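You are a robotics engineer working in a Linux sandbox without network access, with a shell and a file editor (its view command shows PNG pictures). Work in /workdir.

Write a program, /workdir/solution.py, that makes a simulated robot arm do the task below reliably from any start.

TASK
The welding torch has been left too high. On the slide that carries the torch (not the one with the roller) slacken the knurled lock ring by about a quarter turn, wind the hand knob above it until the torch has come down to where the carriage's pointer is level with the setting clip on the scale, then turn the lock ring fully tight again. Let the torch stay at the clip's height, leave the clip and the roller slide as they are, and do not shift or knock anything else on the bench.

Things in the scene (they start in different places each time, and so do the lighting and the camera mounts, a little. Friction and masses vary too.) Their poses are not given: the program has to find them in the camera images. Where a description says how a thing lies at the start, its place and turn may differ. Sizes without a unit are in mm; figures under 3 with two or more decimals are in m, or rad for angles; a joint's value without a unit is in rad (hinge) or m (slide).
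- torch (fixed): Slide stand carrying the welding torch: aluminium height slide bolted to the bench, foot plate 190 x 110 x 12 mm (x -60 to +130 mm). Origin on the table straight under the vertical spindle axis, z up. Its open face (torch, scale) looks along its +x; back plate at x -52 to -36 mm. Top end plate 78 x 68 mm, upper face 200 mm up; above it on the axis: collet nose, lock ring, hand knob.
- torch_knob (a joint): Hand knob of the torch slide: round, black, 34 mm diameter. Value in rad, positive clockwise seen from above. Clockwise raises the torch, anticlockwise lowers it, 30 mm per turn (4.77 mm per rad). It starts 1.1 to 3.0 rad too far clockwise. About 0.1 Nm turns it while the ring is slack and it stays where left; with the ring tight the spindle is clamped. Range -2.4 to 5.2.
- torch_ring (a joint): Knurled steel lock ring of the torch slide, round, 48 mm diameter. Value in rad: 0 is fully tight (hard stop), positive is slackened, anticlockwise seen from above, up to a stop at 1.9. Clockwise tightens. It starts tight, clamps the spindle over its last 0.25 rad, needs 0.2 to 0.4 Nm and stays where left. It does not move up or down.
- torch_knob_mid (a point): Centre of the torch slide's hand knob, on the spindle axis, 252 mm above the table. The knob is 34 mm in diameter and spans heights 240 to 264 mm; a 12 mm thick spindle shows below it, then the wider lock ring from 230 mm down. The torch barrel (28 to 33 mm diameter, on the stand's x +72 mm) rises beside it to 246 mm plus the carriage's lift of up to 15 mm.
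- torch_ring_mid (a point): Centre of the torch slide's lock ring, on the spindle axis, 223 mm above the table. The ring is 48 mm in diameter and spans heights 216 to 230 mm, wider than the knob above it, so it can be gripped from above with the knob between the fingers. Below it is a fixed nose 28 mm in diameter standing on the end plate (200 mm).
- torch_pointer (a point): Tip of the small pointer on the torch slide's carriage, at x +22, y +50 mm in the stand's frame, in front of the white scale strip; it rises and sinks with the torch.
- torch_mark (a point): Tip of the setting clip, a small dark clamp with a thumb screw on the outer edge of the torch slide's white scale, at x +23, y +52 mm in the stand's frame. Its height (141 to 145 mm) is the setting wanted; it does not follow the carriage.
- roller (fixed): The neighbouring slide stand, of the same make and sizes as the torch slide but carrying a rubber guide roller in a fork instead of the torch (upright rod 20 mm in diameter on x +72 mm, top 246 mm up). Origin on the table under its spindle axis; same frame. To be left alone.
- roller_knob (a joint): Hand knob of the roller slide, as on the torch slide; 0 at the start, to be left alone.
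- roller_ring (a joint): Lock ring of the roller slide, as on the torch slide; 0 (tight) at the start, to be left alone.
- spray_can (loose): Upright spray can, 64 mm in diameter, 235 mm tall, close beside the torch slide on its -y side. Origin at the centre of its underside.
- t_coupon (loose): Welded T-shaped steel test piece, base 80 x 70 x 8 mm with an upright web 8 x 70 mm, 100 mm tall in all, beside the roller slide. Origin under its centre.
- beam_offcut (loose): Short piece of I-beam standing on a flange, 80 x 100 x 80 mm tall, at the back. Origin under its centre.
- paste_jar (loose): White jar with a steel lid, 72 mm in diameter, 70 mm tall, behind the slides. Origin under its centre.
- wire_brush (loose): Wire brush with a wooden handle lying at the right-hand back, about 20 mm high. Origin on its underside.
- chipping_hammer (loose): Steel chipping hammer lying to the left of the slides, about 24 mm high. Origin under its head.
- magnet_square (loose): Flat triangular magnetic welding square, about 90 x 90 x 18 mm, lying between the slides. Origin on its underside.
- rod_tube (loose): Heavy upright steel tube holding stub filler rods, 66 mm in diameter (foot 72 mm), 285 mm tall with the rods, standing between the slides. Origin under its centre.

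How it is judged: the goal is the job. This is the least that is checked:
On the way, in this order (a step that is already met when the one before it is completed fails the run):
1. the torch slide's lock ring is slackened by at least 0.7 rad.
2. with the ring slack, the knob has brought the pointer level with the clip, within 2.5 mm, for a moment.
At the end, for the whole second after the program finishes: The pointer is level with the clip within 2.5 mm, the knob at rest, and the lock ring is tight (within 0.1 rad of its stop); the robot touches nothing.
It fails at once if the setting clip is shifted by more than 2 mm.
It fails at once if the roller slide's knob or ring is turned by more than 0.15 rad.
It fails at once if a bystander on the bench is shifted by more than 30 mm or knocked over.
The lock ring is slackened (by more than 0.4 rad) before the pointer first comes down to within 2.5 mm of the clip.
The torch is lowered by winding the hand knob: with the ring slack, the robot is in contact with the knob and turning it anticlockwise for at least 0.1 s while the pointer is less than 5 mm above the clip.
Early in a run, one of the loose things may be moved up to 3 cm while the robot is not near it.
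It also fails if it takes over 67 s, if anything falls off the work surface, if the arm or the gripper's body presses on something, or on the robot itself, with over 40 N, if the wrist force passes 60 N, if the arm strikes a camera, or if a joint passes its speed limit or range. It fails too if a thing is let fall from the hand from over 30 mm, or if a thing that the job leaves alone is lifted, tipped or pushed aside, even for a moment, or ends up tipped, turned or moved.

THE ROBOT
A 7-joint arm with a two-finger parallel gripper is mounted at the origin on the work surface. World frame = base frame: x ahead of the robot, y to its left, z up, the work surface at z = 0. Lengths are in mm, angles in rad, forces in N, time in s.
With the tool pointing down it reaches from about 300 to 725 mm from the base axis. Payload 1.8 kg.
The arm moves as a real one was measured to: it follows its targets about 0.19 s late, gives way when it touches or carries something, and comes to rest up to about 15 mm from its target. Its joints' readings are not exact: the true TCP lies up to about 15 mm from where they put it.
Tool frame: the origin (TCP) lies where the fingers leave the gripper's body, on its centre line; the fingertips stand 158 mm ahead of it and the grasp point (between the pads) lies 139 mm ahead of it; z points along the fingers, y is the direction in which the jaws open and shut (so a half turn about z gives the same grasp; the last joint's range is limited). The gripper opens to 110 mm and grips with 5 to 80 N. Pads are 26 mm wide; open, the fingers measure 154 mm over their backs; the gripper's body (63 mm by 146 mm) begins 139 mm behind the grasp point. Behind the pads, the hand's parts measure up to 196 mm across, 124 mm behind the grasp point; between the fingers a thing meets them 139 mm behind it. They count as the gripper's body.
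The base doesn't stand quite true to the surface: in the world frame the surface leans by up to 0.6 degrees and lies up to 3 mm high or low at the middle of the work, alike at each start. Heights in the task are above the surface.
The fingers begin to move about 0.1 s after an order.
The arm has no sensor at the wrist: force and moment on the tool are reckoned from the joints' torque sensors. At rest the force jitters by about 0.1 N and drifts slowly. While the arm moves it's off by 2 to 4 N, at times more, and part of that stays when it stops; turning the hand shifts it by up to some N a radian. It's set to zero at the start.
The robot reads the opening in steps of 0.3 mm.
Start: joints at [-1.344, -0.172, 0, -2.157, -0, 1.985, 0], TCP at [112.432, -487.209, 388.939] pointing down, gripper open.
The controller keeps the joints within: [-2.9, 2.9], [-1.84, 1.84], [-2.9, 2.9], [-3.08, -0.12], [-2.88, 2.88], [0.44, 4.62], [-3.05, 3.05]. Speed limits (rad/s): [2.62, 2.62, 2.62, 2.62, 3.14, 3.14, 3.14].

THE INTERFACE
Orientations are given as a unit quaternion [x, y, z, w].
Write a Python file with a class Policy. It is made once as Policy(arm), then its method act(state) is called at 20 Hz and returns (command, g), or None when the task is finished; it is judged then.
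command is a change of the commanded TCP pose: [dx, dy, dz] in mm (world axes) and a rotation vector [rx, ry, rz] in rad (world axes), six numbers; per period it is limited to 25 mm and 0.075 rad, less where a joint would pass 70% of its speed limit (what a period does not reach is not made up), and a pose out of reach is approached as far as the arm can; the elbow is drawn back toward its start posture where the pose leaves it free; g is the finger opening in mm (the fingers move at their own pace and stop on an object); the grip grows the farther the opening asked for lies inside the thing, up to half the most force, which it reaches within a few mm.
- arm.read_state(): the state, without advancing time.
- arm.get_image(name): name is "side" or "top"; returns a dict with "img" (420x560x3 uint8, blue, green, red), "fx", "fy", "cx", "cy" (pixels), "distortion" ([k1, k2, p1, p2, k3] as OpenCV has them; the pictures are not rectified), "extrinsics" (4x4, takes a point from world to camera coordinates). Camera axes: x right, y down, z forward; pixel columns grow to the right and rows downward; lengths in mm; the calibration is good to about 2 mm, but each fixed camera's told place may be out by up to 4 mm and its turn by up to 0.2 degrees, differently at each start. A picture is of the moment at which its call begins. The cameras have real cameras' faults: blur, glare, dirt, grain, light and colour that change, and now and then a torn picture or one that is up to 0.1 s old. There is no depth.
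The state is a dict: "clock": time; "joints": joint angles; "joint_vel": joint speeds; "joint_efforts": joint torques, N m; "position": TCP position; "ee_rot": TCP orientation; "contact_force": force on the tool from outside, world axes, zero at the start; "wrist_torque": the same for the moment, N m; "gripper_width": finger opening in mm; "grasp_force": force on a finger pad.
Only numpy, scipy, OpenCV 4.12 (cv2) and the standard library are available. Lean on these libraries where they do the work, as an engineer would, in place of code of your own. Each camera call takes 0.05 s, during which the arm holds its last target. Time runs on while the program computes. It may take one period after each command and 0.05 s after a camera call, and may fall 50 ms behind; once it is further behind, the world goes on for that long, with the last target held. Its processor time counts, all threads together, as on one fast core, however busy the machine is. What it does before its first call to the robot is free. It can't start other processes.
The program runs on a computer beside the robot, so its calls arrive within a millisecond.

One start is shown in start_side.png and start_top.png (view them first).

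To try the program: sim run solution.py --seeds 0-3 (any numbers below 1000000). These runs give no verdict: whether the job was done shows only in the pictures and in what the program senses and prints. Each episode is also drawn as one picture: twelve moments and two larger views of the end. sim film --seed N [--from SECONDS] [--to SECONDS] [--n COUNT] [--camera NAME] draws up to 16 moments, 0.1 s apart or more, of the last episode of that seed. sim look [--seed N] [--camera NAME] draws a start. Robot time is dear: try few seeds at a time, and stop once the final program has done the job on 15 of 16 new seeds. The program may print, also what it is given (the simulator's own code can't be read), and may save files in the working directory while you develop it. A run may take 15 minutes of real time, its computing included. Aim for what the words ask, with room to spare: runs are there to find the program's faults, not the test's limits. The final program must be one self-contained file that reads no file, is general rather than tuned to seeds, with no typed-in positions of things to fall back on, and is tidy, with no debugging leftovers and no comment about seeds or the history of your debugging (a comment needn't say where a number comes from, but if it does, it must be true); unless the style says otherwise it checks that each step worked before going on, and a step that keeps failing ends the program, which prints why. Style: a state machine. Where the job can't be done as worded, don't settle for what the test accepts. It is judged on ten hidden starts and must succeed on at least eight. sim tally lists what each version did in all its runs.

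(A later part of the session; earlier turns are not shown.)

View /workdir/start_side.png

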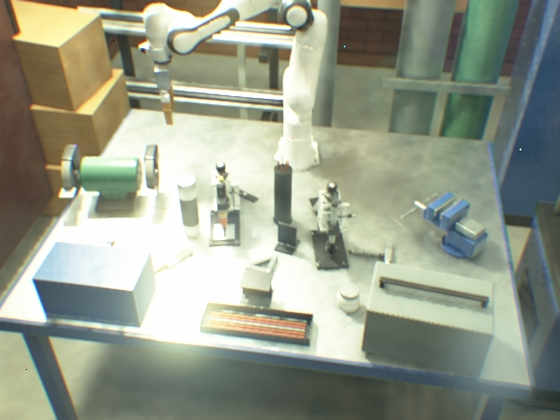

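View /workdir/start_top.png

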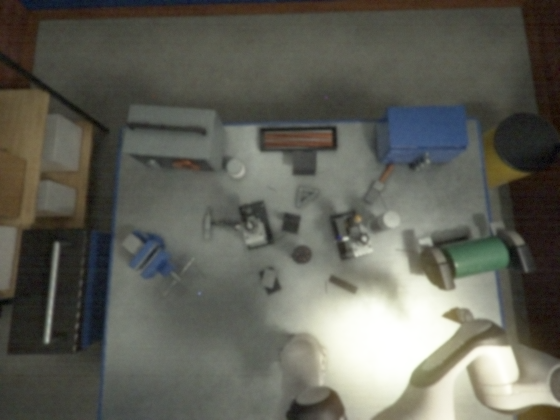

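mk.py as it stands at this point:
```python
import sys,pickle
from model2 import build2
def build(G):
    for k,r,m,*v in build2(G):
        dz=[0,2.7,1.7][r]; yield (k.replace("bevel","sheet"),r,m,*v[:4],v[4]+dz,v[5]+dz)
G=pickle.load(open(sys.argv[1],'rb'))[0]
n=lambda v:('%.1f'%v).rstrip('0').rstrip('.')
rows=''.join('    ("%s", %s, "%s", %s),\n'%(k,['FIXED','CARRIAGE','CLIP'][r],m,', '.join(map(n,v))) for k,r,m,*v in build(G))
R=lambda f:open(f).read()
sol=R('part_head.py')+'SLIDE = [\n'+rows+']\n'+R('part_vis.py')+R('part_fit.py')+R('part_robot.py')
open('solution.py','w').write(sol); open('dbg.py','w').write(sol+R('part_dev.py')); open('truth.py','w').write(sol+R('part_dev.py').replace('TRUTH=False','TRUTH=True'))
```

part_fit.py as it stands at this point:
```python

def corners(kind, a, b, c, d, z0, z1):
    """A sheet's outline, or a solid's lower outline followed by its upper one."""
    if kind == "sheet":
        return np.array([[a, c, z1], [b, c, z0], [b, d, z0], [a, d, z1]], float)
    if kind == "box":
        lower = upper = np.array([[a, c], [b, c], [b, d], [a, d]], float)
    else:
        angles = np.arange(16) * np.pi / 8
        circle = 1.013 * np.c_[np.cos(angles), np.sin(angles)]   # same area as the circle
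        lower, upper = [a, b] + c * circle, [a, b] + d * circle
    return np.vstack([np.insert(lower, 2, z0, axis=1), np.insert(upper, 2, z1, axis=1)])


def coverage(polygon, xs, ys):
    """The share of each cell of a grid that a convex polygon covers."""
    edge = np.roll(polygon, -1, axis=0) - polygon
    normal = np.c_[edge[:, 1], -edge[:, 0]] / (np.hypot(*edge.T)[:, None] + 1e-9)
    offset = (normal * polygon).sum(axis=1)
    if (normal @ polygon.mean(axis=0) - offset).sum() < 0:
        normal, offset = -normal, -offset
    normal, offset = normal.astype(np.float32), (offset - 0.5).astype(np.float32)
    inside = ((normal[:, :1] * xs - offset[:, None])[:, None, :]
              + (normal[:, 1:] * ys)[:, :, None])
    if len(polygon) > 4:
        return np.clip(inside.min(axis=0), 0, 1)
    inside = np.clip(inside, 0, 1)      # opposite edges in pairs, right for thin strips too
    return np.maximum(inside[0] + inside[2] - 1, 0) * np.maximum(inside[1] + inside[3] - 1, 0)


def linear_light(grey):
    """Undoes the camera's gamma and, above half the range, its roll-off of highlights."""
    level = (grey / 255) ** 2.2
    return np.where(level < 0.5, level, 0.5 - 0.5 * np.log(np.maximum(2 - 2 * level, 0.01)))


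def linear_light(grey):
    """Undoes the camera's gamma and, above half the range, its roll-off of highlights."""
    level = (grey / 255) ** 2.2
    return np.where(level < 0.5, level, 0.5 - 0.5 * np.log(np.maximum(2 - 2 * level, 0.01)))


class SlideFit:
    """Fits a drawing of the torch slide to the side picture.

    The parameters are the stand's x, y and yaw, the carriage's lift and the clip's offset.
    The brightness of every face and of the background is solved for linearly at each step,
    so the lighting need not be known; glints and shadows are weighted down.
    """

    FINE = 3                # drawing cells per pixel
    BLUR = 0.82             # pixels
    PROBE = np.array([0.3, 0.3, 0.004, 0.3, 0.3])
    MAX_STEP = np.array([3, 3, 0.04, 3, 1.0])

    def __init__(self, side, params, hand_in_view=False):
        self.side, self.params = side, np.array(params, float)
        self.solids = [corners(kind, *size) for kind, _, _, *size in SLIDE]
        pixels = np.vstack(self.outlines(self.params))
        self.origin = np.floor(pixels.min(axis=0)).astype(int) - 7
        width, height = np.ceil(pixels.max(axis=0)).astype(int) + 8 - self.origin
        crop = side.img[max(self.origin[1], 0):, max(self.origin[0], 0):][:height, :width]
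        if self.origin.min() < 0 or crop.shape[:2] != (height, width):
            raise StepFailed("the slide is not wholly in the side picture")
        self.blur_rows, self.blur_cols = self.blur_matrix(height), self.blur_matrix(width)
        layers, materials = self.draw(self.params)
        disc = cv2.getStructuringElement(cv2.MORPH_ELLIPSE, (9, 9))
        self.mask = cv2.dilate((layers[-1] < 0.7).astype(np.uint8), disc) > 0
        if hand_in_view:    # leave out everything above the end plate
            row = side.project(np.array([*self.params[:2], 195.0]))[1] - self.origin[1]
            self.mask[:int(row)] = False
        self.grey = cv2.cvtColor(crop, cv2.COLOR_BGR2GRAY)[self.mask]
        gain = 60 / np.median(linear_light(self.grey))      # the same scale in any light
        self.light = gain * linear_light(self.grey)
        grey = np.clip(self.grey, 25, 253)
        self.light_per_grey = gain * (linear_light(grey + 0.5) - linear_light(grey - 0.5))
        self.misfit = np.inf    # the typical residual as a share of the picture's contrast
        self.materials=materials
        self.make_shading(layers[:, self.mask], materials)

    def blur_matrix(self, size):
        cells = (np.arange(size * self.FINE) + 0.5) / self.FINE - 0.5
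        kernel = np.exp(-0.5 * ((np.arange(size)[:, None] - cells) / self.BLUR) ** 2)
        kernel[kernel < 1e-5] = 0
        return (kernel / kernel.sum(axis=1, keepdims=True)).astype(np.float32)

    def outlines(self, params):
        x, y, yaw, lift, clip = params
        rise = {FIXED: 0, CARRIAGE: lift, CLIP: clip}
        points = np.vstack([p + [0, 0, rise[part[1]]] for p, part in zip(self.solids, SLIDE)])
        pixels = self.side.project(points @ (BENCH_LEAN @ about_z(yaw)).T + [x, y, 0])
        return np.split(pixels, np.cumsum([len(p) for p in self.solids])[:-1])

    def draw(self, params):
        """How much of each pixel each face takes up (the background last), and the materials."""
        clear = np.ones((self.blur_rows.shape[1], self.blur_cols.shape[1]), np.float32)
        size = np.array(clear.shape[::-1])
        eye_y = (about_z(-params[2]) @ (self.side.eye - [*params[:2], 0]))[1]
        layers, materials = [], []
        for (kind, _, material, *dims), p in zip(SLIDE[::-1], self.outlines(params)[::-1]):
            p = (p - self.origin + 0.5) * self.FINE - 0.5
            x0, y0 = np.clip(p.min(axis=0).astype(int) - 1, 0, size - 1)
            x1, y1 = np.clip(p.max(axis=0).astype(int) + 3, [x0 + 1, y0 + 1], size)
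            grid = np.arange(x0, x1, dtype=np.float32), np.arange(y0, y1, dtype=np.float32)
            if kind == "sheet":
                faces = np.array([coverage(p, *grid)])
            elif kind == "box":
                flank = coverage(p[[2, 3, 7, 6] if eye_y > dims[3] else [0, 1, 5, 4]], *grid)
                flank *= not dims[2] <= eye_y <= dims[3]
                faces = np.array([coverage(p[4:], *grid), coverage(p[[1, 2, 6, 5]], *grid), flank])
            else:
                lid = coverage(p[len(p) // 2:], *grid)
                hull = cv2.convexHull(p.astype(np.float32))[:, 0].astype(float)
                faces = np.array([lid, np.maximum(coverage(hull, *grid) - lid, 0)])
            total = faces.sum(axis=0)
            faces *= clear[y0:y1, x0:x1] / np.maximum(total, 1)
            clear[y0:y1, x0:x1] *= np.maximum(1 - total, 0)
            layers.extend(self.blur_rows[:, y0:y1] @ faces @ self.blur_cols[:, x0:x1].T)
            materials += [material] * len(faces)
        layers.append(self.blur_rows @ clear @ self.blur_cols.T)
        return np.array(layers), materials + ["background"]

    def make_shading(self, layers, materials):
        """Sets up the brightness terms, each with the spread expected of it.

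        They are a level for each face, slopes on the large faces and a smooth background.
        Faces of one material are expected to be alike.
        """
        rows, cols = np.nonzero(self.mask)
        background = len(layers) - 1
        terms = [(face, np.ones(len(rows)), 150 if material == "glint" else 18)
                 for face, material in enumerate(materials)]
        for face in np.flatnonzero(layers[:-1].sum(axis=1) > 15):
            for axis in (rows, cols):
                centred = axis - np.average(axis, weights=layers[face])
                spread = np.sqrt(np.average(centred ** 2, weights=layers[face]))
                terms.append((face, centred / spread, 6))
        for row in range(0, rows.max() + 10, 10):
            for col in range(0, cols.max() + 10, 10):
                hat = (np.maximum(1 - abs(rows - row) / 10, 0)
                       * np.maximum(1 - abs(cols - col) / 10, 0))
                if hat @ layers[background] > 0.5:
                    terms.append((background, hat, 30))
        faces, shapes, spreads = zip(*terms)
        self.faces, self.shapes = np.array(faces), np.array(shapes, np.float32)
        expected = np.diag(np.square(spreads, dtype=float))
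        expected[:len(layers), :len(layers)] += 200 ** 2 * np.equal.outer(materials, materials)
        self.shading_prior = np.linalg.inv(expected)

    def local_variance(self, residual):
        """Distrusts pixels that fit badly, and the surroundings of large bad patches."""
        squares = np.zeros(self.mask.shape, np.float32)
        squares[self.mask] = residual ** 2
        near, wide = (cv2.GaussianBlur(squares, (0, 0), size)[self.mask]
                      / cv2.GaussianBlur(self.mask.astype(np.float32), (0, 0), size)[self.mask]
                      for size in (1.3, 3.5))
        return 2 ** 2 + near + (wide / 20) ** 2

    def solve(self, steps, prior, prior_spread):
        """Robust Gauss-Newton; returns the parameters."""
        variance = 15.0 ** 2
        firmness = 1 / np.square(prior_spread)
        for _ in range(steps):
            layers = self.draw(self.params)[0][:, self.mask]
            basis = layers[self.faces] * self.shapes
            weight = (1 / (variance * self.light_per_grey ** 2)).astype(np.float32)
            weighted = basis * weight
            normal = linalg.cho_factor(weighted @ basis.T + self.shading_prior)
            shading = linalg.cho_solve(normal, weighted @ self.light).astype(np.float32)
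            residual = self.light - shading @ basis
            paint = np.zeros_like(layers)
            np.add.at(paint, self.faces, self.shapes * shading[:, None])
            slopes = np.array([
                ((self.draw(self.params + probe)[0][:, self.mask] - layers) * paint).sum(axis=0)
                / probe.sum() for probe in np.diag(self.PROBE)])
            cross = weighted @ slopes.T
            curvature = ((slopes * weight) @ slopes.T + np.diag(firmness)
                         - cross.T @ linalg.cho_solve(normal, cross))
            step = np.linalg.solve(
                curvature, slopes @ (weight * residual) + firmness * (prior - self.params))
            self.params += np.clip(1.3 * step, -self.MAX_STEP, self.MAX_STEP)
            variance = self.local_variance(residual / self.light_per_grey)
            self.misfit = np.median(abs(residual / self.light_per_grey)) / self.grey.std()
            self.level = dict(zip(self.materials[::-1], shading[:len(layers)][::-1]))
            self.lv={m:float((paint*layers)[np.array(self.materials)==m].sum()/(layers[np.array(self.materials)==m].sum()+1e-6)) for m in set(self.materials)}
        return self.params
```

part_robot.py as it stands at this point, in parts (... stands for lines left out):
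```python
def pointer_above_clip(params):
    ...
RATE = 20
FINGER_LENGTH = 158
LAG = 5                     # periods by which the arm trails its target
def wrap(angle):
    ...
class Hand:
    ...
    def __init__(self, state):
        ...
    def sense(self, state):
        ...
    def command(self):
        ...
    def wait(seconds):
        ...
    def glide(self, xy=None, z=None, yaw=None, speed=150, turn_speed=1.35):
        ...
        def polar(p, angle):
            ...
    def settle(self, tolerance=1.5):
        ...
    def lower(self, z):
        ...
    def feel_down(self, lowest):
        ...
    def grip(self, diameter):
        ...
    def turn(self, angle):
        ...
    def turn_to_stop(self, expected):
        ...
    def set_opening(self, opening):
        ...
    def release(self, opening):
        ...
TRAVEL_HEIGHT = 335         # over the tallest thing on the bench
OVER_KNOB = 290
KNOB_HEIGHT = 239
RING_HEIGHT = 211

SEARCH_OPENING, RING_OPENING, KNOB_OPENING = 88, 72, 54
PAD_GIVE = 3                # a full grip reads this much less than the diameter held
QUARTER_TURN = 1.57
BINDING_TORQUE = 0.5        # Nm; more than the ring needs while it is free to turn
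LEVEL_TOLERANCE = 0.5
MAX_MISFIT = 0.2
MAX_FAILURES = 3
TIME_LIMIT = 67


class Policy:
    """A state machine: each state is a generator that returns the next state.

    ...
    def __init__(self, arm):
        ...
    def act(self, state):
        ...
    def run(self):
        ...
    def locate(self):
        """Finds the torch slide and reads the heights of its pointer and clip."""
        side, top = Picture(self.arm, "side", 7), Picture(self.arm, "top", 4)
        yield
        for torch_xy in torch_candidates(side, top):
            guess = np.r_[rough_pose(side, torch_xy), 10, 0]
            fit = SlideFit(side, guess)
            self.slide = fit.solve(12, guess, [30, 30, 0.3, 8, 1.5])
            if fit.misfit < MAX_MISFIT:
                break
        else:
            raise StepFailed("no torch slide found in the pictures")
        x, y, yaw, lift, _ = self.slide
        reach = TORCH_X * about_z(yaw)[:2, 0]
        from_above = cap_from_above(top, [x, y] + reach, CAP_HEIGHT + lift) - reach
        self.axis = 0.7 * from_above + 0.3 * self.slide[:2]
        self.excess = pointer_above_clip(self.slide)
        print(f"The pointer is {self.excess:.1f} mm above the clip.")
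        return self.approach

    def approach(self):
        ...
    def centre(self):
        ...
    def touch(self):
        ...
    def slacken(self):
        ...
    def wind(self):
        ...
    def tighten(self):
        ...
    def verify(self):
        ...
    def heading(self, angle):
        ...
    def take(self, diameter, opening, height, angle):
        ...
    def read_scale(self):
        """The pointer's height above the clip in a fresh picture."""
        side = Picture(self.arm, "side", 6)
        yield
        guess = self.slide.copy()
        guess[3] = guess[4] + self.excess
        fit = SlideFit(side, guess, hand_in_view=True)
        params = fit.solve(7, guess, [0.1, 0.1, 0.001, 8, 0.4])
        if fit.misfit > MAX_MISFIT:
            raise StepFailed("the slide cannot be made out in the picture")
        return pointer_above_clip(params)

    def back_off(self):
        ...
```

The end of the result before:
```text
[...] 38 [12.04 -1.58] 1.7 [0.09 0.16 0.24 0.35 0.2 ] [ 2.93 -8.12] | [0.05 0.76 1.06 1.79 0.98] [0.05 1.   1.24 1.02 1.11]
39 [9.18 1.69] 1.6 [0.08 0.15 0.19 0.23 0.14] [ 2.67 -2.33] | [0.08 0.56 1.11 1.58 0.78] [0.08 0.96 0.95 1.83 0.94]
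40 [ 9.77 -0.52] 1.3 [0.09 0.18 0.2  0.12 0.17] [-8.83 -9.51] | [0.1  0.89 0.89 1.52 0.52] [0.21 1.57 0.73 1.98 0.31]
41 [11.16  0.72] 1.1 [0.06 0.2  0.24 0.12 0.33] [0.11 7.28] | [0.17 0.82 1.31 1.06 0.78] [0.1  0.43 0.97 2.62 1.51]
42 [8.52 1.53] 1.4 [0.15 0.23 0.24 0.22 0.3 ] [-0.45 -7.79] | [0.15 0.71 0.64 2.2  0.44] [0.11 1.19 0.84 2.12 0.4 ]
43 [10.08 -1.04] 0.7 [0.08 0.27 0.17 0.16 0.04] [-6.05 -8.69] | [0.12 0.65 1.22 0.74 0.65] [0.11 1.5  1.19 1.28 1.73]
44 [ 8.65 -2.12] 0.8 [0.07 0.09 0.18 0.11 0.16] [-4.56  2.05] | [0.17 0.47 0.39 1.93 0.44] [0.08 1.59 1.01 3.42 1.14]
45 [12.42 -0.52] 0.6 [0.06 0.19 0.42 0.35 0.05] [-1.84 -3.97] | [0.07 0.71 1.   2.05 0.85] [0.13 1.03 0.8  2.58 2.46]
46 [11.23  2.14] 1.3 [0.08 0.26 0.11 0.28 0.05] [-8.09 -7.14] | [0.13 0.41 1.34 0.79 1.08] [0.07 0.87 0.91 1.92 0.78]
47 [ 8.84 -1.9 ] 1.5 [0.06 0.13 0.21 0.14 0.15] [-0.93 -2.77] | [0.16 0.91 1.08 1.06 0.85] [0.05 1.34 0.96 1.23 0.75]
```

```bash
cd /workdir; python3 - <<'E'
def cut(s,a,b,new):
    i=s.index(a); j=s.index(b,i); return s[:i]+new+s[j:]
def rep(s,a,b):
    assert a in s,a; return s.replace(a,b)
f=open('part_fit.py').read()
f=rep(f,"        self.misfit = np.inf    # the typical residual as a share of the picture's contrast\n","")
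f=rep(f,'        self.materials=materials\n        self.make_shading(layers[:, self.mask], materials)','        self.materials = np.array(materials)\n        self.brightness = {}    # of each material, as fitted\n        self.make_shading(layers[:, self.mask])')
f=rep(f,'def make_shading(self, layers, materials)','def make_shading(self, layers)').replace('enumerate(materials)','enumerate(self.materials)')
f=rep(f,'''        expected[:len(layers), :len(layers)] += 200 ** 2 * np.equal.outer(materials, materials)
''','''        alike = self.materials[:, None] == self.materials
        expected[:len(layers), :len(layers)] += 200 ** 2 * alike
''')
f=f.replace('self.grey','grey').replace('        grey = np.clip(grey, 25, 253)\n        self.light_per_grey','        grey = np.clip(grey, 25, 253)\n        self.light_per_grey')
f=f[:f.index('            self.misfit =')]+'''        for material in set(self.materials):
            faces = self.materials == material
            self.brightness[material] = (paint * layers)[faces].sum() / (layers[faces].sum() + 1e-6)
        return self.params

    def looks_right(self):
        """Whether the slide's dark parts came out darker than their light neighbours."""
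        return all(self.brightness[dark] < 0.85 * self.brightness[light]
                   for dark, light in [("foot", "work"), ("sleeve", "barrel"), ("block", "alu")])

'''
open('part_fit.py','w').write(f)
r=open('part_robot.py').read()
r=rep(r,'if fit.misfit < MAX_MISFIT:','if fit.looks_right():'); r=rep(r,'if fit.misfit > MAX_MISFIT:','if not fit.looks_right():'); r=rep(r,'MAX_MISFIT = 0.2\n','')
open('part_robot.py','w').write(r)
E
python3 mk.py G3.pkl; cat solution.py
```

```bash
cd /workdir; cat > t6.py <<'E'
import os; os.environ['OPENBLAS_NUM_THREADS']='1'
import solution as S, numpy as np, glob, pickle, multiprocessing as mp
np.set_printoptions(precision=2,suppress=True,linewidth=200)
class A:
    def __init__(s,fr): s.fr=list(fr)
    def get_image(s,n): return s.fr.pop(0)[1]
def one(f):
    log,sh,ex=pickle.load(open(f,'rb')); a=A(sh[0]['frames']); side,top=S.Picture(a,'side',7),S.Picture(a,'top',4)
    g=np.r_[S.rough_pose(side,S.torch_candidates(side,top)[0]),10,0]; p=S.SlideFit(side,g).solve(12,g,[30,30,.3,8,1.5]).copy()
    q=sh[1]; g=p.copy(); g[3]-=q['wound']*4.775; F=S.SlideFit(S.Picture(A(q['frames']),'side',6),g,True); p2=F.solve(7,g,[.1,.1,.001,8,.4])
    t=ex['lift']-2.7; b=F.brightness
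    return f,np.array([p[3]-t,p2[3]+q['wound']*4.775-t,p[4],p2[4]]),np.array([b['foot']/b['work'],b['sleeve']/b['barrel'],b['block']/b['alu']])
R=mp.Pool(4).map(one,[f'data/truth_{s}.pkl' for s in(12,13,14,15,20,21,26,28,38,45)])
for r in R: print(*r)
e=np.array([r[1][:2].mean() for r in R]); print(e.mean(),e.std(),abs(e).max())
E
python3 t6.py
```

```text
"""Lower the welding torch to its setting clip.

The torch slide is found by the colours of the torch.  A model of the slide is then
drawn and fitted to the side picture, which gives the heights of pointer and clip to a
fraction of a pixel.  The hand finds the spindle by touch, slackens the ring, winds the
knob, tightens the ring against its stop and checks the result in the picture.

Lengths are in mm, angles in rad (anticlockwise seen from above), forces in N.
"""
from collections import deque

import cv2
import numpy as np
from scipy import linalg, ndimage
from scipy.spatial.transform import Rotation

cv2.setNumThreads(1)

# ------------------------------------------------------------------ the slide

MM_PER_RAD = 30 / (2 * np.pi)
KNOB_DIAMETER, RING_DIAMETER = 34, 48
KNOB_TOP = 265
TORCH_X = 72
CAP_HEIGHT = 247            # the torch's brass cap when the lift is 0
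CLIP_RANGE = 2              # the clip sits up to this far above or below its middle setting
BENCH_LEAN = Rotation.from_rotvec([0.007, 0.0033, 0]).as_matrix()   # fitted to camera pictures

FIXED, CARRIAGE, CLIP = range(3)

# The slide in its own frame, from back to front as the side camera sees it, with the clip at
# its middle setting and the pointer level with it; the carriage's lift counts from there.
# Sizes the task does not give were estimated from camera pictures.
# box:   what it moves with, material, x0, x1, y0, y1, z0, z1
# sheet: as a box, but only the face from its upper rear edge to its lower front edge
# round: what it moves with, material, x, y, lower radius, upper radius, z0, z1
SLIDE = [
    ("box", FIXED, "foot", -60, 130, -55, 55, 0, 12),
    ("sheet", FIXED, "glint", 128.5, 130, -55, 55, 10.5, 12),
    ("round", FIXED, "bolt", -44.2, -44.6, 8.2, 8.2, 12, 20),
    ("round", FIXED, "bolt", -44.2, 44.6, 8.2, 8.2, 12, 20),
    ("round", FIXED, "bolt", 115.8, -44.6, 8.2, 8.2, 12, 20),
    ("round", FIXED, "bolt", 115.8, 44.6, 8.2, 8.2, 12, 20),
    ("box", FIXED, "work", 32.5, 109.7, -36.4, 36.4, 12, 20),
    ("sheet", FIXED, "glint", 108.2, 109.7, -36.4, 36.4, 18.5, 20),
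    ("sheet", FIXED, "seam", 34.1, 104.7, -5.5, 5.5, 20, 20),
    ("box", FIXED, "alu", -52, -36, -31.7, 31.7, 12, 189.1),
    ("box", FIXED, "alu", -52, 26, -34, 34, 78.7, 90.7),
    ("sheet", FIXED, "glint", 24.5, 26, -34, 34, 89.2, 90.7),
    ("round", FIXED, "rod", 1.9, -20.5, 7.1, 7.1, 90.7, 189.1),
    ("round", FIXED, "rod", 1.9, 20.5, 7.1, 7.1, 90.7, 189.1),
    ("box", CARRIAGE, "alu", -20, 18.1, -31, 31, 119.2, 164.7),
    ("box", FIXED, "alu", 11.9, 21.8, 34, 58.4, 78.7, 89.2),
    ("sheet", FIXED, "glint", 20.3, 21.8, 34, 58.4, 87.7, 89.2),
    ("box", FIXED, "scale", 12.8, 21, 41.3, 57.9, 89.2, 189.1),
    ("box", FIXED, "alu", -52, 26, -34, 34, 189.1, 200),
    ("sheet", FIXED, "glint", 24.5, 26, -34, 34, 198.5, 200),
    ("box", FIXED, "alu", 11.9, 21.8, 34, 58.4, 189.1, 194.9),
    ("sheet", FIXED, "glint", 20.3, 21.8, 34, 58.4, 193.4, 194.9),
    ("sheet", FIXED, "socket", -37, -27.6, -29.5, -20.2, 200, 200),
    ("sheet", FIXED, "socket", -37, -27.6, 20.2, 29.5, 200, 200),
    ("sheet", FIXED, "socket", 9.9, 19.2, -29.5, -20.2, 200, 200),
    ("sheet", FIXED, "socket", 9.9, 19.2, 20.2, 29.5, 200, 200),
    ("round", FIXED, "nose", 0, 0, 14, 14, 200, 216),
    ("round", FIXED, "ring", 0, 0, 24, 24, 216, 230),
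    ("round", FIXED, "knob", 0, 0, 17, 17, 240, 264),
    ("round", FIXED, "hub", 0, 0, 7.4, 7.4, 264, 267.2),
    ("box", CARRIAGE, "pointer", 18.8, 24.9, 23.9, 38.5, 141.8, 148.1),
    ("sheet", CARRIAGE, "pointer", 22, 22, 38.5, 49, 141.3, 148.6),
    ("box", CLIP, "clip", 15.3, 23.2, 58.9, 72.6, 139, 150.4),
    ("sheet", CLIP, "clip", 23, 23, 53, 58.9, 140.4, 149),
    ("box", CLIP, "screw", 15.5, 22, 74.6, 85.2, 141.4, 148),
    ("box", CARRIAGE, "bracket", 18.1, 50.4, -16.4, 16.4, 129.7, 159.7),
    ("round", CARRIAGE, "nozzle", 72, 0, 8, 13.7, 38, 63.4),
    ("round", CARRIAGE, "nozzle", 72, 0, 13.7, 13.7, 63.4, 81.5),
    ("round", CARRIAGE, "insulator", 72, 0, 13.7, 13.7, 81.5, 95.9),
    ("round", CARRIAGE, "nut", 72, 0, 15.5, 15.5, 95.9, 111.8),
    ("round", CARRIAGE, "barrel", 72, 0, 14, 14, 111.8, 126.7),
    ("box", CARRIAGE, "block", 50.4, 93.8, -19.8, 19.8, 126.7, 155),
    ("sheet", CARRIAGE, "glint", 92.3, 93.8, -19.8, 19.8, 153.5, 155),
    ("sheet", CARRIAGE, "glint", 84.1, 84.1, 20.4, 27.8, 130.5, 137.8),
    ("sheet", CARRIAGE, "glint", 84.1, 84.1, 20.4, 27.8, 146.4, 153.7),
    ("round", CARRIAGE, "barrel", 72, 0, 14, 14, 155, 170.3),
    ("round", CARRIAGE, "sleeve", 72, 0, 15.1, 15.1, 170.3, 221.5),
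    ("round", CARRIAGE, "barrel", 72, 0, 14, 14, 221.5, 234.5),
    ("round", CARRIAGE, "cap", 72, 0, 9.9, 9.9, 234.5, 248.7),
]


class StepFailed(Exception):
    """A step's check did not pass."""


# --------------------------------------------------------------------- vision

def about_z(angle):
    return Rotation.from_rotvec([0, 0, angle]).as_matrix()


class Picture:
    """A burst of frames from one camera, merged, with the camera's calibration."""

    def __init__(self, arm, name, count):
        frames = [arm.get_image(name) for _ in range(count)]
        stack = np.sort(np.array([f["img"] for f in frames]), axis=0)
        self.img = stack[1:-1].mean(axis=0, dtype=np.float32)   # drops torn frames' outliers
        f = frames[0]
        self.matrix = np.array([[f["fx"], 0, f["cx"]], [0, f["fy"], f["cy"]], [0, 0, 1.0]])
        self.distortion = np.array(f["distortion"], float)
        extrinsics = np.array(f["extrinsics"], float)
        self.rot, self.shift = extrinsics[:3, :3], extrinsics[:3, 3]
        self.eye = -self.rot.T @ self.shift

    def project(self, points):
        pixels, _ = cv2.projectPoints(points.reshape(-1, 3), cv2.Rodrigues(self.rot)[0],
                                      self.shift, self.matrix, self.distortion)
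        return pixels.reshape(*points.shape[:-1], 2)

    def sample(self, layer, points):
        """The values of an image-sized layer where the world points appear."""
        u, v = np.moveaxis(self.project(points), -1, 0)
        return ndimage.map_coordinates(layer, [v, u], order=1, mode="nearest")

    def warmth(self):
        """How much more orange each pixel is than its surroundings."""
        img = cv2.GaussianBlur(self.img, (0, 0), 1.0)
        ratio = np.log((img[..., 2] + 15) / (img[..., 0] + 15))
        around = cv2.medianBlur(np.clip(128.5 + 100 * ratio, 0, 255).astype(np.uint8), 21)
        return np.maximum(ratio - (around.astype(np.float32) - 128) / 100, 0)


def plane(xs, ys, z):
    return np.stack(np.meshgrid(xs, ys, [z], indexing="ij"), axis=-1)[:, :, 0].astype(float)


def torch_candidates(side, top):
    """Places within reach where a brass cap stands over a copper nozzle, best first."""
    spread = np.ones((3, 3), np.uint8)
    in_side, in_top = cv2.dilate(side.warmth(), spread), cv2.dilate(top.warmth(), spread)
    cap = plane(np.arange(250, 800, 5), np.arange(-500, 500, 5), 250)
    nozzle = cap - [0, 0, 190]
    score = np.cbrt(top.sample(in_top, cap) * (side.sample(in_side, cap) + 0.02)
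                    * (side.sample(in_side, nozzle) + 0.05))    # the side view may miss one
    score = cv2.GaussianBlur(score, (0, 0), 1)
    peaks = (score == ndimage.maximum_filter(score, 13)) & (score > 0.08)
    return cap[peaks][np.argsort(-score[peaks])][:3, :2]


def rough_pose(side, torch_xy):
    """The stand's x, y and yaw that best lay its dark foot plate's outline on the picture."""
    shade = np.log(cv2.GaussianBlur(side.img[..., 1], (0, 0), 0.8) + 10)
    edges = [((130, -50, 0), (130, 50, 0), (1, 0, 0)),
             ((-40, 55, 6), (130, 55, 6), (0, 1, 0)),
             ((-40, -55, 6), (130, -55, 6), (0, -1, 0))]
    outline = np.vstack([np.linspace(a, b, 10) for a, b, _ in edges]) - [TORCH_X, 0, 0]
    outward = 5 * np.repeat([normal for _, _, normal in edges], 10, axis=0)
    places = plane(torch_xy[0] + np.arange(-21, 22, 3), torch_xy[1] + np.arange(-12, 13, 3), 0)
    places = places.reshape(-1, 1, 3)
    tries = []
    for yaw in np.arange(-0.9, 0.9, 0.04):
        rot = about_z(yaw)
        step = (side.sample(shade, (outline + outward) @ rot.T + places)
                - side.sample(shade, (outline - outward) @ rot.T + places))
        score = np.tanh(step / 0.4).mean(axis=1)
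        x, y, _ = places[score.argmax(), 0] - TORCH_X * rot[:, 0]
        tries.append((score.max(), x, y, yaw))
    return max(tries)[1:]


def cap_from_above(top, near, height):
    """Where the top camera sees the torch's brass cap, close to an expected place."""
    points = plane(near[0] + np.arange(-30, 31), near[1] + np.arange(-30, 31), height)
    warmth = top.sample(top.warmth(), points)
    blobs, _ = ndimage.label(warmth > 0.5 * warmth.max())
    weight = (warmth - 0.5 * warmth.max()) * (blobs == blobs.flat[warmth.argmax()])
    return np.average(points.reshape(-1, 3), axis=0, weights=weight.ravel() + 1e-12)[:2]


def corners(kind, a, b, c, d, z0, z1):
    """A sheet's outline, or a solid's lower outline followed by its upper one."""
    if kind == "sheet":
        return np.array([[a, c, z1], [b, c, z0], [b, d, z0], [a, d, z1]], float)
    if kind == "box":
        lower = upper = np.array([[a, c], [b, c], [b, d], [a, d]], float)
    else:
        angles = np.arange(16) * np.pi / 8
        circle = 1.013 * np.c_[np.cos(angles), np.sin(angles)]   # same area as the circle
        lower, upper = [a, b] + c * circle, [a, b] + d * circle
    return np.vstack([np.insert(lower, 2, z0, axis=1), np.insert(upper, 2, z1, axis=1)])


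def coverage(polygon, xs, ys):
    """The share of each cell of a grid that a convex polygon covers."""
    edge = np.roll(polygon, -1, axis=0) - polygon
    normal = np.c_[edge[:, 1], -edge[:, 0]] / (np.hypot(*edge.T)[:, None] + 1e-9)
    offset = (normal * polygon).sum(axis=1)
    if (normal @ polygon.mean(axis=0) - offset).sum() < 0:
        normal, offset = -normal, -offset
    normal, offset = normal.astype(np.float32), (offset - 0.5).astype(np.float32)
    inside = ((normal[:, :1] * xs - offset[:, None])[:, None, :]
              + (normal[:, 1:] * ys)[:, :, None])
    if len(polygon) > 4:
        return np.clip(inside.min(axis=0), 0, 1)
    inside = np.clip(inside, 0, 1)      # opposite edges in pairs, right for thin strips too
    return np.maximum(inside[0] + inside[2] - 1, 0) * np.maximum(inside[1] + inside[3] - 1, 0)


def linear_light(grey):
    """Undoes the camera's gamma and, above half the range, its roll-off of highlights."""
    level = (grey / 255) ** 2.2
    return np.where(level < 0.5, level, 0.5 - 0.5 * np.log(np.maximum(2 - 2 * level, 0.01)))


class SlideFit:
    """Fits a drawing of the torch slide to the side picture.

    The parameters are the stand's x, y and yaw, the carriage's lift and the clip's offset.
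    The brightness of every face and of the background is solved for linearly at each step,
    so the lighting need not be known; glints and shadows are weighted down.
    """

    FINE = 3                # drawing cells per pixel
    BLUR = 0.82             # pixels
    PROBE = np.array([0.3, 0.3, 0.004, 0.3, 0.3])
    MAX_STEP = np.array([3, 3, 0.04, 3, 1.0])

    def __init__(self, side, params, hand_in_view=False):
        self.side, self.params = side, np.array(params, float)
        self.solids = [corners(kind, *size) for kind, _, _, *size in SLIDE]
        pixels = np.vstack(self.outlines(self.params))
        self.origin = np.floor(pixels.min(axis=0)).astype(int) - 7
        width, height = np.ceil(pixels.max(axis=0)).astype(int) + 8 - self.origin
        crop = side.img[max(self.origin[1], 0):, max(self.origin[0], 0):][:height, :width]
        if self.origin.min() < 0 or crop.shape[:2] != (height, width):
            raise StepFailed("the slide is not wholly in the side picture")
        self.blur_rows, self.blur_cols = self.blur_matrix(height), self.blur_matrix(width)
        layers, materials = self.draw(self.params)
        disc = cv2.getStructuringElement(cv2.MORPH_ELLIPSE, (9, 9))
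        self.mask = cv2.dilate((layers[-1] < 0.7).astype(np.uint8), disc) > 0
        if hand_in_view:    # leave out everything above the end plate
            row = side.project(np.array([*self.params[:2], 195.0]))[1] - self.origin[1]
            self.mask[:int(row)] = False
        grey = cv2.cvtColor(crop, cv2.COLOR_BGR2GRAY)[self.mask]
        gain = 60 / np.median(linear_light(grey))      # the same scale in any light
        self.light = gain * linear_light(grey)
        grey = np.clip(grey, 25, 253)
        self.light_per_grey = gain * (linear_light(grey + 0.5) - linear_light(grey - 0.5))
        self.materials = np.array(materials)
        self.brightness = {}    # of each material, as fitted
        self.make_shading(layers[:, self.mask])

    def blur_matrix(self, size):
        cells = (np.arange(size * self.FINE) + 0.5) / self.FINE - 0.5
        kernel = np.exp(-0.5 * ((np.arange(size)[:, None] - cells) / self.BLUR) ** 2)
        kernel[kernel < 1e-5] = 0
        return (kernel / kernel.sum(axis=1, keepdims=True)).astype(np.float32)

    def outlines(self, params):
        x, y, yaw, lift, clip = params
        rise = {FIXED: 0, CARRIAGE: lift, CLIP: clip}
        points = np.vstack([p + [0, 0, rise[part[1]]] for p, part in zip(self.solids, SLIDE)])
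        pixels = self.side.project(points @ (BENCH_LEAN @ about_z(yaw)).T + [x, y, 0])
        return np.split(pixels, np.cumsum([len(p) for p in self.solids])[:-1])

    def draw(self, params):
        """How much of each pixel each face takes up (the background last), and the materials."""
        clear = np.ones((self.blur_rows.shape[1], self.blur_cols.shape[1]), np.float32)
        size = np.array(clear.shape[::-1])
        eye_y = (about_z(-params[2]) @ (self.side.eye - [*params[:2], 0]))[1]
        layers, materials = [], []
        for (kind, _, material, *dims), p in zip(SLIDE[::-1], self.outlines(params)[::-1]):
            p = (p - self.origin + 0.5) * self.FINE - 0.5
            x0, y0 = np.clip(p.min(axis=0).astype(int) - 1, 0, size - 1)
            x1, y1 = np.clip(p.max(axis=0).astype(int) + 3, [x0 + 1, y0 + 1], size)
            grid = np.arange(x0, x1, dtype=np.float32), np.arange(y0, y1, dtype=np.float32)
            if kind == "sheet":
                faces = np.array([coverage(p, *grid)])
            elif kind == "box":
                flank = coverage(p[[2, 3, 7, 6] if eye_y > dims[3] else [0, 1, 5, 4]], *grid)
                flank *= not dims[2] <= eye_y <= dims[3]
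                faces = np.array([coverage(p[4:], *grid), coverage(p[[1, 2, 6, 5]], *grid), flank])
            else:
                lid = coverage(p[len(p) // 2:], *grid)
                hull = cv2.convexHull(p.astype(np.float32))[:, 0].astype(float)
                faces = np.array([lid, np.maximum(coverage(hull, *grid) - lid, 0)])
            total = faces.sum(axis=0)
            faces *= clear[y0:y1, x0:x1] / np.maximum(total, 1)
            clear[y0:y1, x0:x1] *= np.maximum(1 - total, 0)
< truncated lines 289-382 >
..."Moves the fingertips with the tool pointing down.

    The motions are generators that yield once per control period.  While the hand is free,
    an integrator trims away the distance at which the arm comes to rest from its target.
    """

    def __init__(self, state):
        self.yaw = 0.0
        self.sense(state)
        self.target, self.target_yaw = self.tip.copy(), self.yaw
        self.sent, self.sent_yaw = self.tip.copy(), self.yaw
        self.recent = deque([self.tip.copy()], maxlen=LAG + 1)
        self.trim = np.zeros(3)
        self.opening = self.width
        self.free = True

    def sense(self, state):
        axes = Rotation.from_quat(state["ee_rot"]).as_matrix()
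        self.tip = state["position"] + FINGER_LENGTH * axes[:, 2]
        self.yaw += wrap(np.arctan2(axes[1, 0], axes[0, 0]) - self.yaw)
        self.jaw_axis = np.append(axes[:2, 1], 0)
        self.lift_force = state["contact_force"][2]
        self.torque = state["wrist_torque"][2]
        self.width, self.grip_force = state["gripper_width"], state["grasp_force"]

    def command(self):
        self.recent.append(self.target.copy())
        if self.free:
            still = np.ptp(self.recent, axis=0) < 0.5
            self.trim += 0.1 * still * np.clip(self.target - self.tip, -8, 8)
            self.trim = np.clip(self.trim, -30, 30)
        shift = self.target + self.trim - self.sent
        shift *= 24 / max(np.linalg.norm(shift), 24)
        turn = np.clip(self.target_yaw - self.sent_yaw, -0.072, 0.072)
        self.sent += shift
        self.sent_yaw += turn
        return np.r_[shift, 0, 0, turn], self.opening

    @staticmethod
    def wait(seconds):
        for _ in range(round(seconds * RATE)):
            yield

    def glide(self, xy=None, z=None, yaw=None, speed=150, turn_speed=1.35):
        """A smooth move that follows an arc round the arm's base."""
        def polar(p, angle):
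            return np.array([np.hypot(p[0], p[1]), np.arctan2(p[1], p[0]), p[2], angle])

        goal = [*(self.target[:2] if xy is None else xy), self.target[2] if z is None else z]
        start = polar(self.target, self.target_yaw)
        span = polar(goal, self.target_yaw if yaw is None else yaw) - start
        length = np.linalg.norm(span[:3] * [1, start[0] + max(span[0], 0), 1])
        seconds = max(1.5 * length / speed, 1.5 * abs(span[3]) / turn_speed, 0.3)
        for t in np.linspace(0, 1, int(seconds * RATE) + 2)[1:]:
            radius, bearing, height, self.target_yaw = start + span * t * t * (3 - 2 * t)
            self.target = np.array([radius * np.cos(bearing), radius * np.sin(bearing), height])
            yield

    def settle(self, tolerance=1.5):
        yield from self.wait(0.25)
        for _ in range(2 * RATE):
            if np.linalg.norm(self.target - self.tip) < tolerance:
                return
            yield
        if np.linalg.norm(self.target - self.tip) > tolerance + 4:
            raise StepFailed("the hand did not reach its target")

    def lower(self, z):
        """Goes down to a height, and backs off if the fingers land on something."""
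        start, unloaded = self.target[2], self.lift_force
        for motion in (self.glide(z=z, speed=100), self.settle(2.5)):
            for _ in motion:
                if self.lift_force - unloaded > 9:
                    yield from self.glide(z=start)
                    raise StepFailed("the fingers landed on something")
                yield

    def feel_down(self, lowest):
        """Goes down slowly until the fingertips touch; returns their height there."""
        forces = deque([self.lift_force], maxlen=RATE)
        while self.lift_force - np.median(forces) < 3.5 or self.tip[2] - self.target[2] < 6:
            if self.tip[2] < lowest:
                raise StepFailed("the fingertips did not meet the knob's top")
            forces.append(self.lift_force)
            self.target[2] -= 25 / RATE
            yield
        return self.tip[2]

    def grip(self, diameter):
        """Closes on a round thing, lets it centre the hand and returns the width held."""
        self.free = False
        while self.opening > diameter - 10:
            self.opening -= 3
            yield
        yield from self.wait(0.35)
        if self.grip_force < 20:
            return 0.0
        self.target += self.jaw_axis * ((self.tip - self.target) @ self.jaw_axis)
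        return self.width

    def turn(self, angle):
        """Turns what the hand holds; returns the angle turned."""
        start = self.yaw
        yield from self.glide(yaw=self.target_yaw + angle, turn_speed=1.2)
        yield from self.wait(0.45)
        return self.yaw - start

    def turn_to_stop(self, expected):
        """Turns clockwise until a hard stop is felt; returns the angle turned.

        The torque reading drifts with the hand's angle, so the stop is told by a sudden rise.
        """
        start = self.yaw
        if expected > 0.2:
            yield from self.glide(yaw=self.target_yaw - expected + 0.12, turn_speed=1.2)
        torques = deque([self.torque], maxlen=RATE // 2)
        while start - self.target_yaw < expected + 0.35:
            if self.torque - min(torques) > 0.5 and start - self.yaw > expected - 0.04:
                break
            torques.append(self.torque)
            self.target_yaw -= 0.3 / RATE
            yield
        yield from self.wait(0.2)
        return start - self.yaw

    def set_opening(self, opening):
        self.opening = opening
        for _ in range(RATE):
            yield
            if abs(self.width - opening) < 3:
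                return
        raise StepFailed("the fingers did not reach their opening")

    def release(self, opening):
        """Lets go; returns the torque that the fingers were holding."""
        loaded = self.torque
        yield from self.set_opening(opening)
        self.free = True
        return abs(self.torque - loaded)


# -------------------------------------------------------------------- the job

# Fingertip heights.
TRAVEL_HEIGHT = 335         # over the tallest thing on the bench
OVER_KNOB = 290
KNOB_HEIGHT = 239
RING_HEIGHT = 211

SEARCH_OPENING, RING_OPENING, KNOB_OPENING = 88, 72, 54
PAD_GIVE = 3                # a full grip reads this much less than the diameter held
QUARTER_TURN = 1.57
BINDING_TORQUE = 0.5        # Nm; more than the ring needs while it is free to turn
LEVEL_TOLERANCE = 0.5
MAX_FAILURES = 3
TIME_LIMIT = 67


class Policy:
    """A state machine: each state is a generator that returns the next state.

    A state whose check fails raises StepFailed and is tried again from a safe height.
    """

    def __init__(self, arm):
        self.arm = arm
        self.hand = None
        self.clock = 0.0
        self.slide = None       # fitted parameters of the slide
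        self.axis = None        # the spindle's x and y, as the arm reckons them
        self.z_offset = 0.0     # the arm's reckoned height less the true one
        self.excess = None      # the pointer's height above the clip
        self.slack = 0.0        # how far the ring has been slackened
        self.machine = self.run()

    def act(self, state):
        if self.hand is None:
            self.hand = Hand(state)
        self.hand.sense(state)
        self.clock = state["clock"]
        try:
            next(self.machine)
        except StopIteration:
            return None
        return self.hand.command()

    def run(self):
        state, failures = self.locate, {}
        while state is not None:
            try:
                state = yield from state()
            except StepFailed as reason:
                name = state.__name__
                failures[name] = failures.get(name, 0) + 1
                print(f"{name}: {reason}")
                yield from self.back_off()
                if failures[name] >= MAX_FAILURES or self.clock > TIME_LIMIT - 8:
                    print(f"Giving up: the step '{name}' keeps failing.")
                    return

    # States

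    def locate(self):
        """Finds the torch slide and reads the heights of its pointer and clip."""
        side, top = Picture(self.arm, "side", 7), Picture(self.arm, "top", 4)
        yield
        for torch_xy in torch_candidates(side, top):
            guess = np.r_[rough_pose(side, torch_xy), 10, 0]
            fit = SlideFit(side, guess)
            self.slide = fit.solve(12, guess, [30, 30, 0.3, 8, 1.5])
            if fit.looks_right():
                break
        else:
            raise StepFailed("no torch slide found in the pictures")
        x, y, yaw, lift, _ = self.slide
        reach = TORCH_X * about_z(yaw)[:2, 0]
        from_above = cap_from_above(top, [x, y] + reach, CAP_HEIGHT + lift) - reach
        self.axis = 0.7 * from_above + 0.3 * self.slide[:2]
        self.excess = pointer_above_clip(self.slide)
        print(f"The pointer is {self.excess:.1f} mm above the clip.")
        return self.approach

    def approach(self):
        hand = self.hand
        hand.opening = SEARCH_OPENING
        yield from hand.glide(z=TRAVEL_HEIGHT, speed=300)
        yield from hand.glide(xy=self.axis, yaw=self.heading(np.pi / 4), speed=430)
        yield from hand.glide(z=OVER_KNOB + 5)
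        yield from hand.settle(5)
        return self.centre

    def centre(self):
        """Finds the spindle by gripping the clamped knob in two directions at right angles."""
        hand = self.hand
        yield from hand.set_opening(SEARCH_OPENING)
        yield from hand.lower(KNOB_HEIGHT + 3)
        good = 0
        for _ in range(5):
            width = yield from hand.grip(KNOB_DIAMETER)
            good = good + 1 if width > KNOB_DIAMETER - PAD_GIVE - 2 else 0
            self.axis = hand.target[:2].copy()
            yield from hand.release(SEARCH_OPENING - 8)
            if good == 2:
                return self.touch
            side = np.sign(hand.target_yaw - self.heading(0))
            yield from hand.glide(yaw=self.heading(-side * np.pi / 4))
            yield from hand.settle()
        raise StepFailed("the fingers did not close squarely on the knob")

    def touch(self):
        """Finds the height of the knob's top with the closed fingers."""
        hand = self.hand
        yield from hand.glide(z=OVER_KNOB + 3)
        yield from hand.settle(7)
        yield from hand.set_opening(2)
        self.z_offset = (yield from hand.feel_down(KNOB_TOP - 22)) - KNOB_TOP
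        yield from hand.glide(z=KNOB_TOP + self.z_offset + 10)
        yield from hand.settle(6)
        return self.slacken

    def slacken(self):
        hand = self.hand
        yield from self.take(RING_DIAMETER, RING_OPENING, RING_HEIGHT, -QUARTER_TURN / 2)
        turned = yield from hand.turn(QUARTER_TURN)
        torque = yield from hand.release(RING_OPENING)
        if turned < QUARTER_TURN - 0.2 or torque > BINDING_TORQUE + 0.15:
            raise StepFailed(f"the lock ring did not turn freely ({torque:.2f} Nm)")
        self.slack = turned
        print(f"The ring is slackened by {turned:.2f} rad ({torque:.2f} Nm).")
        return self.wind

    def wind(self):
        """Winds the knob by the measured height, looks again and corrects."""
        hand = self.hand
        yield from self.take(KNOB_DIAMETER, KNOB_OPENING, KNOB_HEIGHT,
                             -np.clip(self.excess / MM_PER_RAD / 2, -1.5, 1.5))
        remaining = self.excess
        for _ in range(3):
            turned = yield from hand.turn(remaining / MM_PER_RAD)
            self.excess -= turned * MM_PER_RAD
            seen = yield from self.read_scale()
            print(f"Wound {turned:.2f} rad; the pointer reads {seen:+.1f} mm from the clip.")
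            if abs(seen - self.excess) > 3:
                self.excess = seen
                raise StepFailed("the torch did not move as far as the knob was turned")
            remaining = (self.excess + seen) / 2
            if abs(remaining) < LEVEL_TOLERANCE:
                break
        else:
            raise StepFailed("the pointer did not come level with the clip")
        yield from hand.release(KNOB_OPENING)
        return self.tighten

    def tighten(self):
        """Turns the ring back until its hard stop is felt."""
        hand = self.hand
        yield from self.take(RING_DIAMETER, RING_OPENING, RING_HEIGHT, self.slack / 2 + 0.05)
        turned = yield from hand.turn_to_stop(self.slack)
        self.slack = max(self.slack - turned, 0)
        torque = yield from hand.release(RING_OPENING)
        if torque < BINDING_TORQUE or self.slack > 0.05:
            raise StepFailed(f"the lock ring's stop was not felt ({torque:.2f} Nm)")
        print(f"The ring met its stop after {turned:.2f} rad ({torque:.2f} Nm).")
        return self.verify

    def verify(self):
        """Takes the hand away and checks that the torch has stayed at the clip."""
        yield from self.hand.glide(z=TRAVEL_HEIGHT)
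        yield from self.hand.settle(4)
        seen = yield from self.read_scale()
        if abs(seen) > 2:
            raise StepFailed(f"the pointer reads {seen:+.1f} mm from the clip")
        print(f"Done: the pointer reads {seen:+.1f} mm from the clip.")
        return None

    # Shared pieces

    def heading(self, angle):
        """The hand's yaw; at angle 0 the jaws open across the slide, clear of the torch."""
        return self.slide[2] + angle

    def take(self, diameter, opening, height, angle):
        """Grips the ring or the knob; the open hand only ever turns above the ring."""
        hand = self.hand
        height += self.z_offset
        if hand.target[2] < height - 1:
            yield from hand.glide(z=height)
            yield from hand.settle(6)
        hand.opening = min(hand.opening, opening)
        yield from hand.glide(xy=self.axis, yaw=self.heading(angle))
        yield from hand.set_opening(opening)
        yield from hand.lower(height)
        width = yield from hand.grip(diameter)
        if abs(width + PAD_GIVE - diameter) > 3:
            raise StepFailed(f"held {width:.0f} mm where {diameter} mm was expected")

    def read_scale(self):
        """The pointer's height above the clip in a fresh picture."""
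        side = Picture(self.arm, "side", 6)
        yield
        guess = self.slide.copy()
        guess[3] = guess[4] + self.excess
        fit = SlideFit(side, guess, hand_in_view=True)
        params = fit.solve(7, guess, [0.1, 0.1, 0.001, 8, 0.4])
        if not fit.looks_right():
            raise StepFailed("the slide cannot be made out in the picture")
        return pointer_above_clip(params)

    def back_off(self):
        """Lets go and rises clear of the slide."""
        hand = self.hand
        hand.opening = max(hand.opening, min(hand.width + 20, SEARCH_OPENING))
        hand.target_yaw = hand.yaw
        yield from hand.wait(0.4)
        hand.free = True
        yield from hand.glide(z=max(hand.target[2], OVER_KNOB + 5))
        yield from hand.wait(0.4)
```

```text
data/truth_12.pkl [ 0.61  0.69 -0.05 -0.07] [0.1  0.13 0.17]
data/truth_13.pkl [-0.31 -0.39  1.    0.91] [0.12 0.07 0.1 ]
data/truth_14.pkl [ 0.34 -0.12  1.05  1.1 ] [0.21 0.3  0.26]
data/truth_15.pkl [-0.68 -0.31  0.32  0.35] [0.09 0.11 0.24]
data/truth_20.pkl [ 0.05  1.03 -0.17 -0.78] [0.14 0.05 0.11]
data/truth_21.pkl [0.04 0.18 2.13 2.16] [0.32 0.37 0.32]
data/truth_26.pkl [ 1.03  0.82 -0.34 -0.12] [0.21 0.36 0.27]
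data/truth_28.pkl [ 0.03 -0.38  0.29  0.57] [0.16 0.21 0.24]
data/truth_38.pkl [ 0.19  0.43 -1.58 -1.87] [0.17 0.24 0.38]
data/truth_45.pkl [-0.03 -0.61 -0.52 -0.64] [0.24 0.39 0.47]
0.1306290224605431 0.4496117797289489 0.9229879973671302
```

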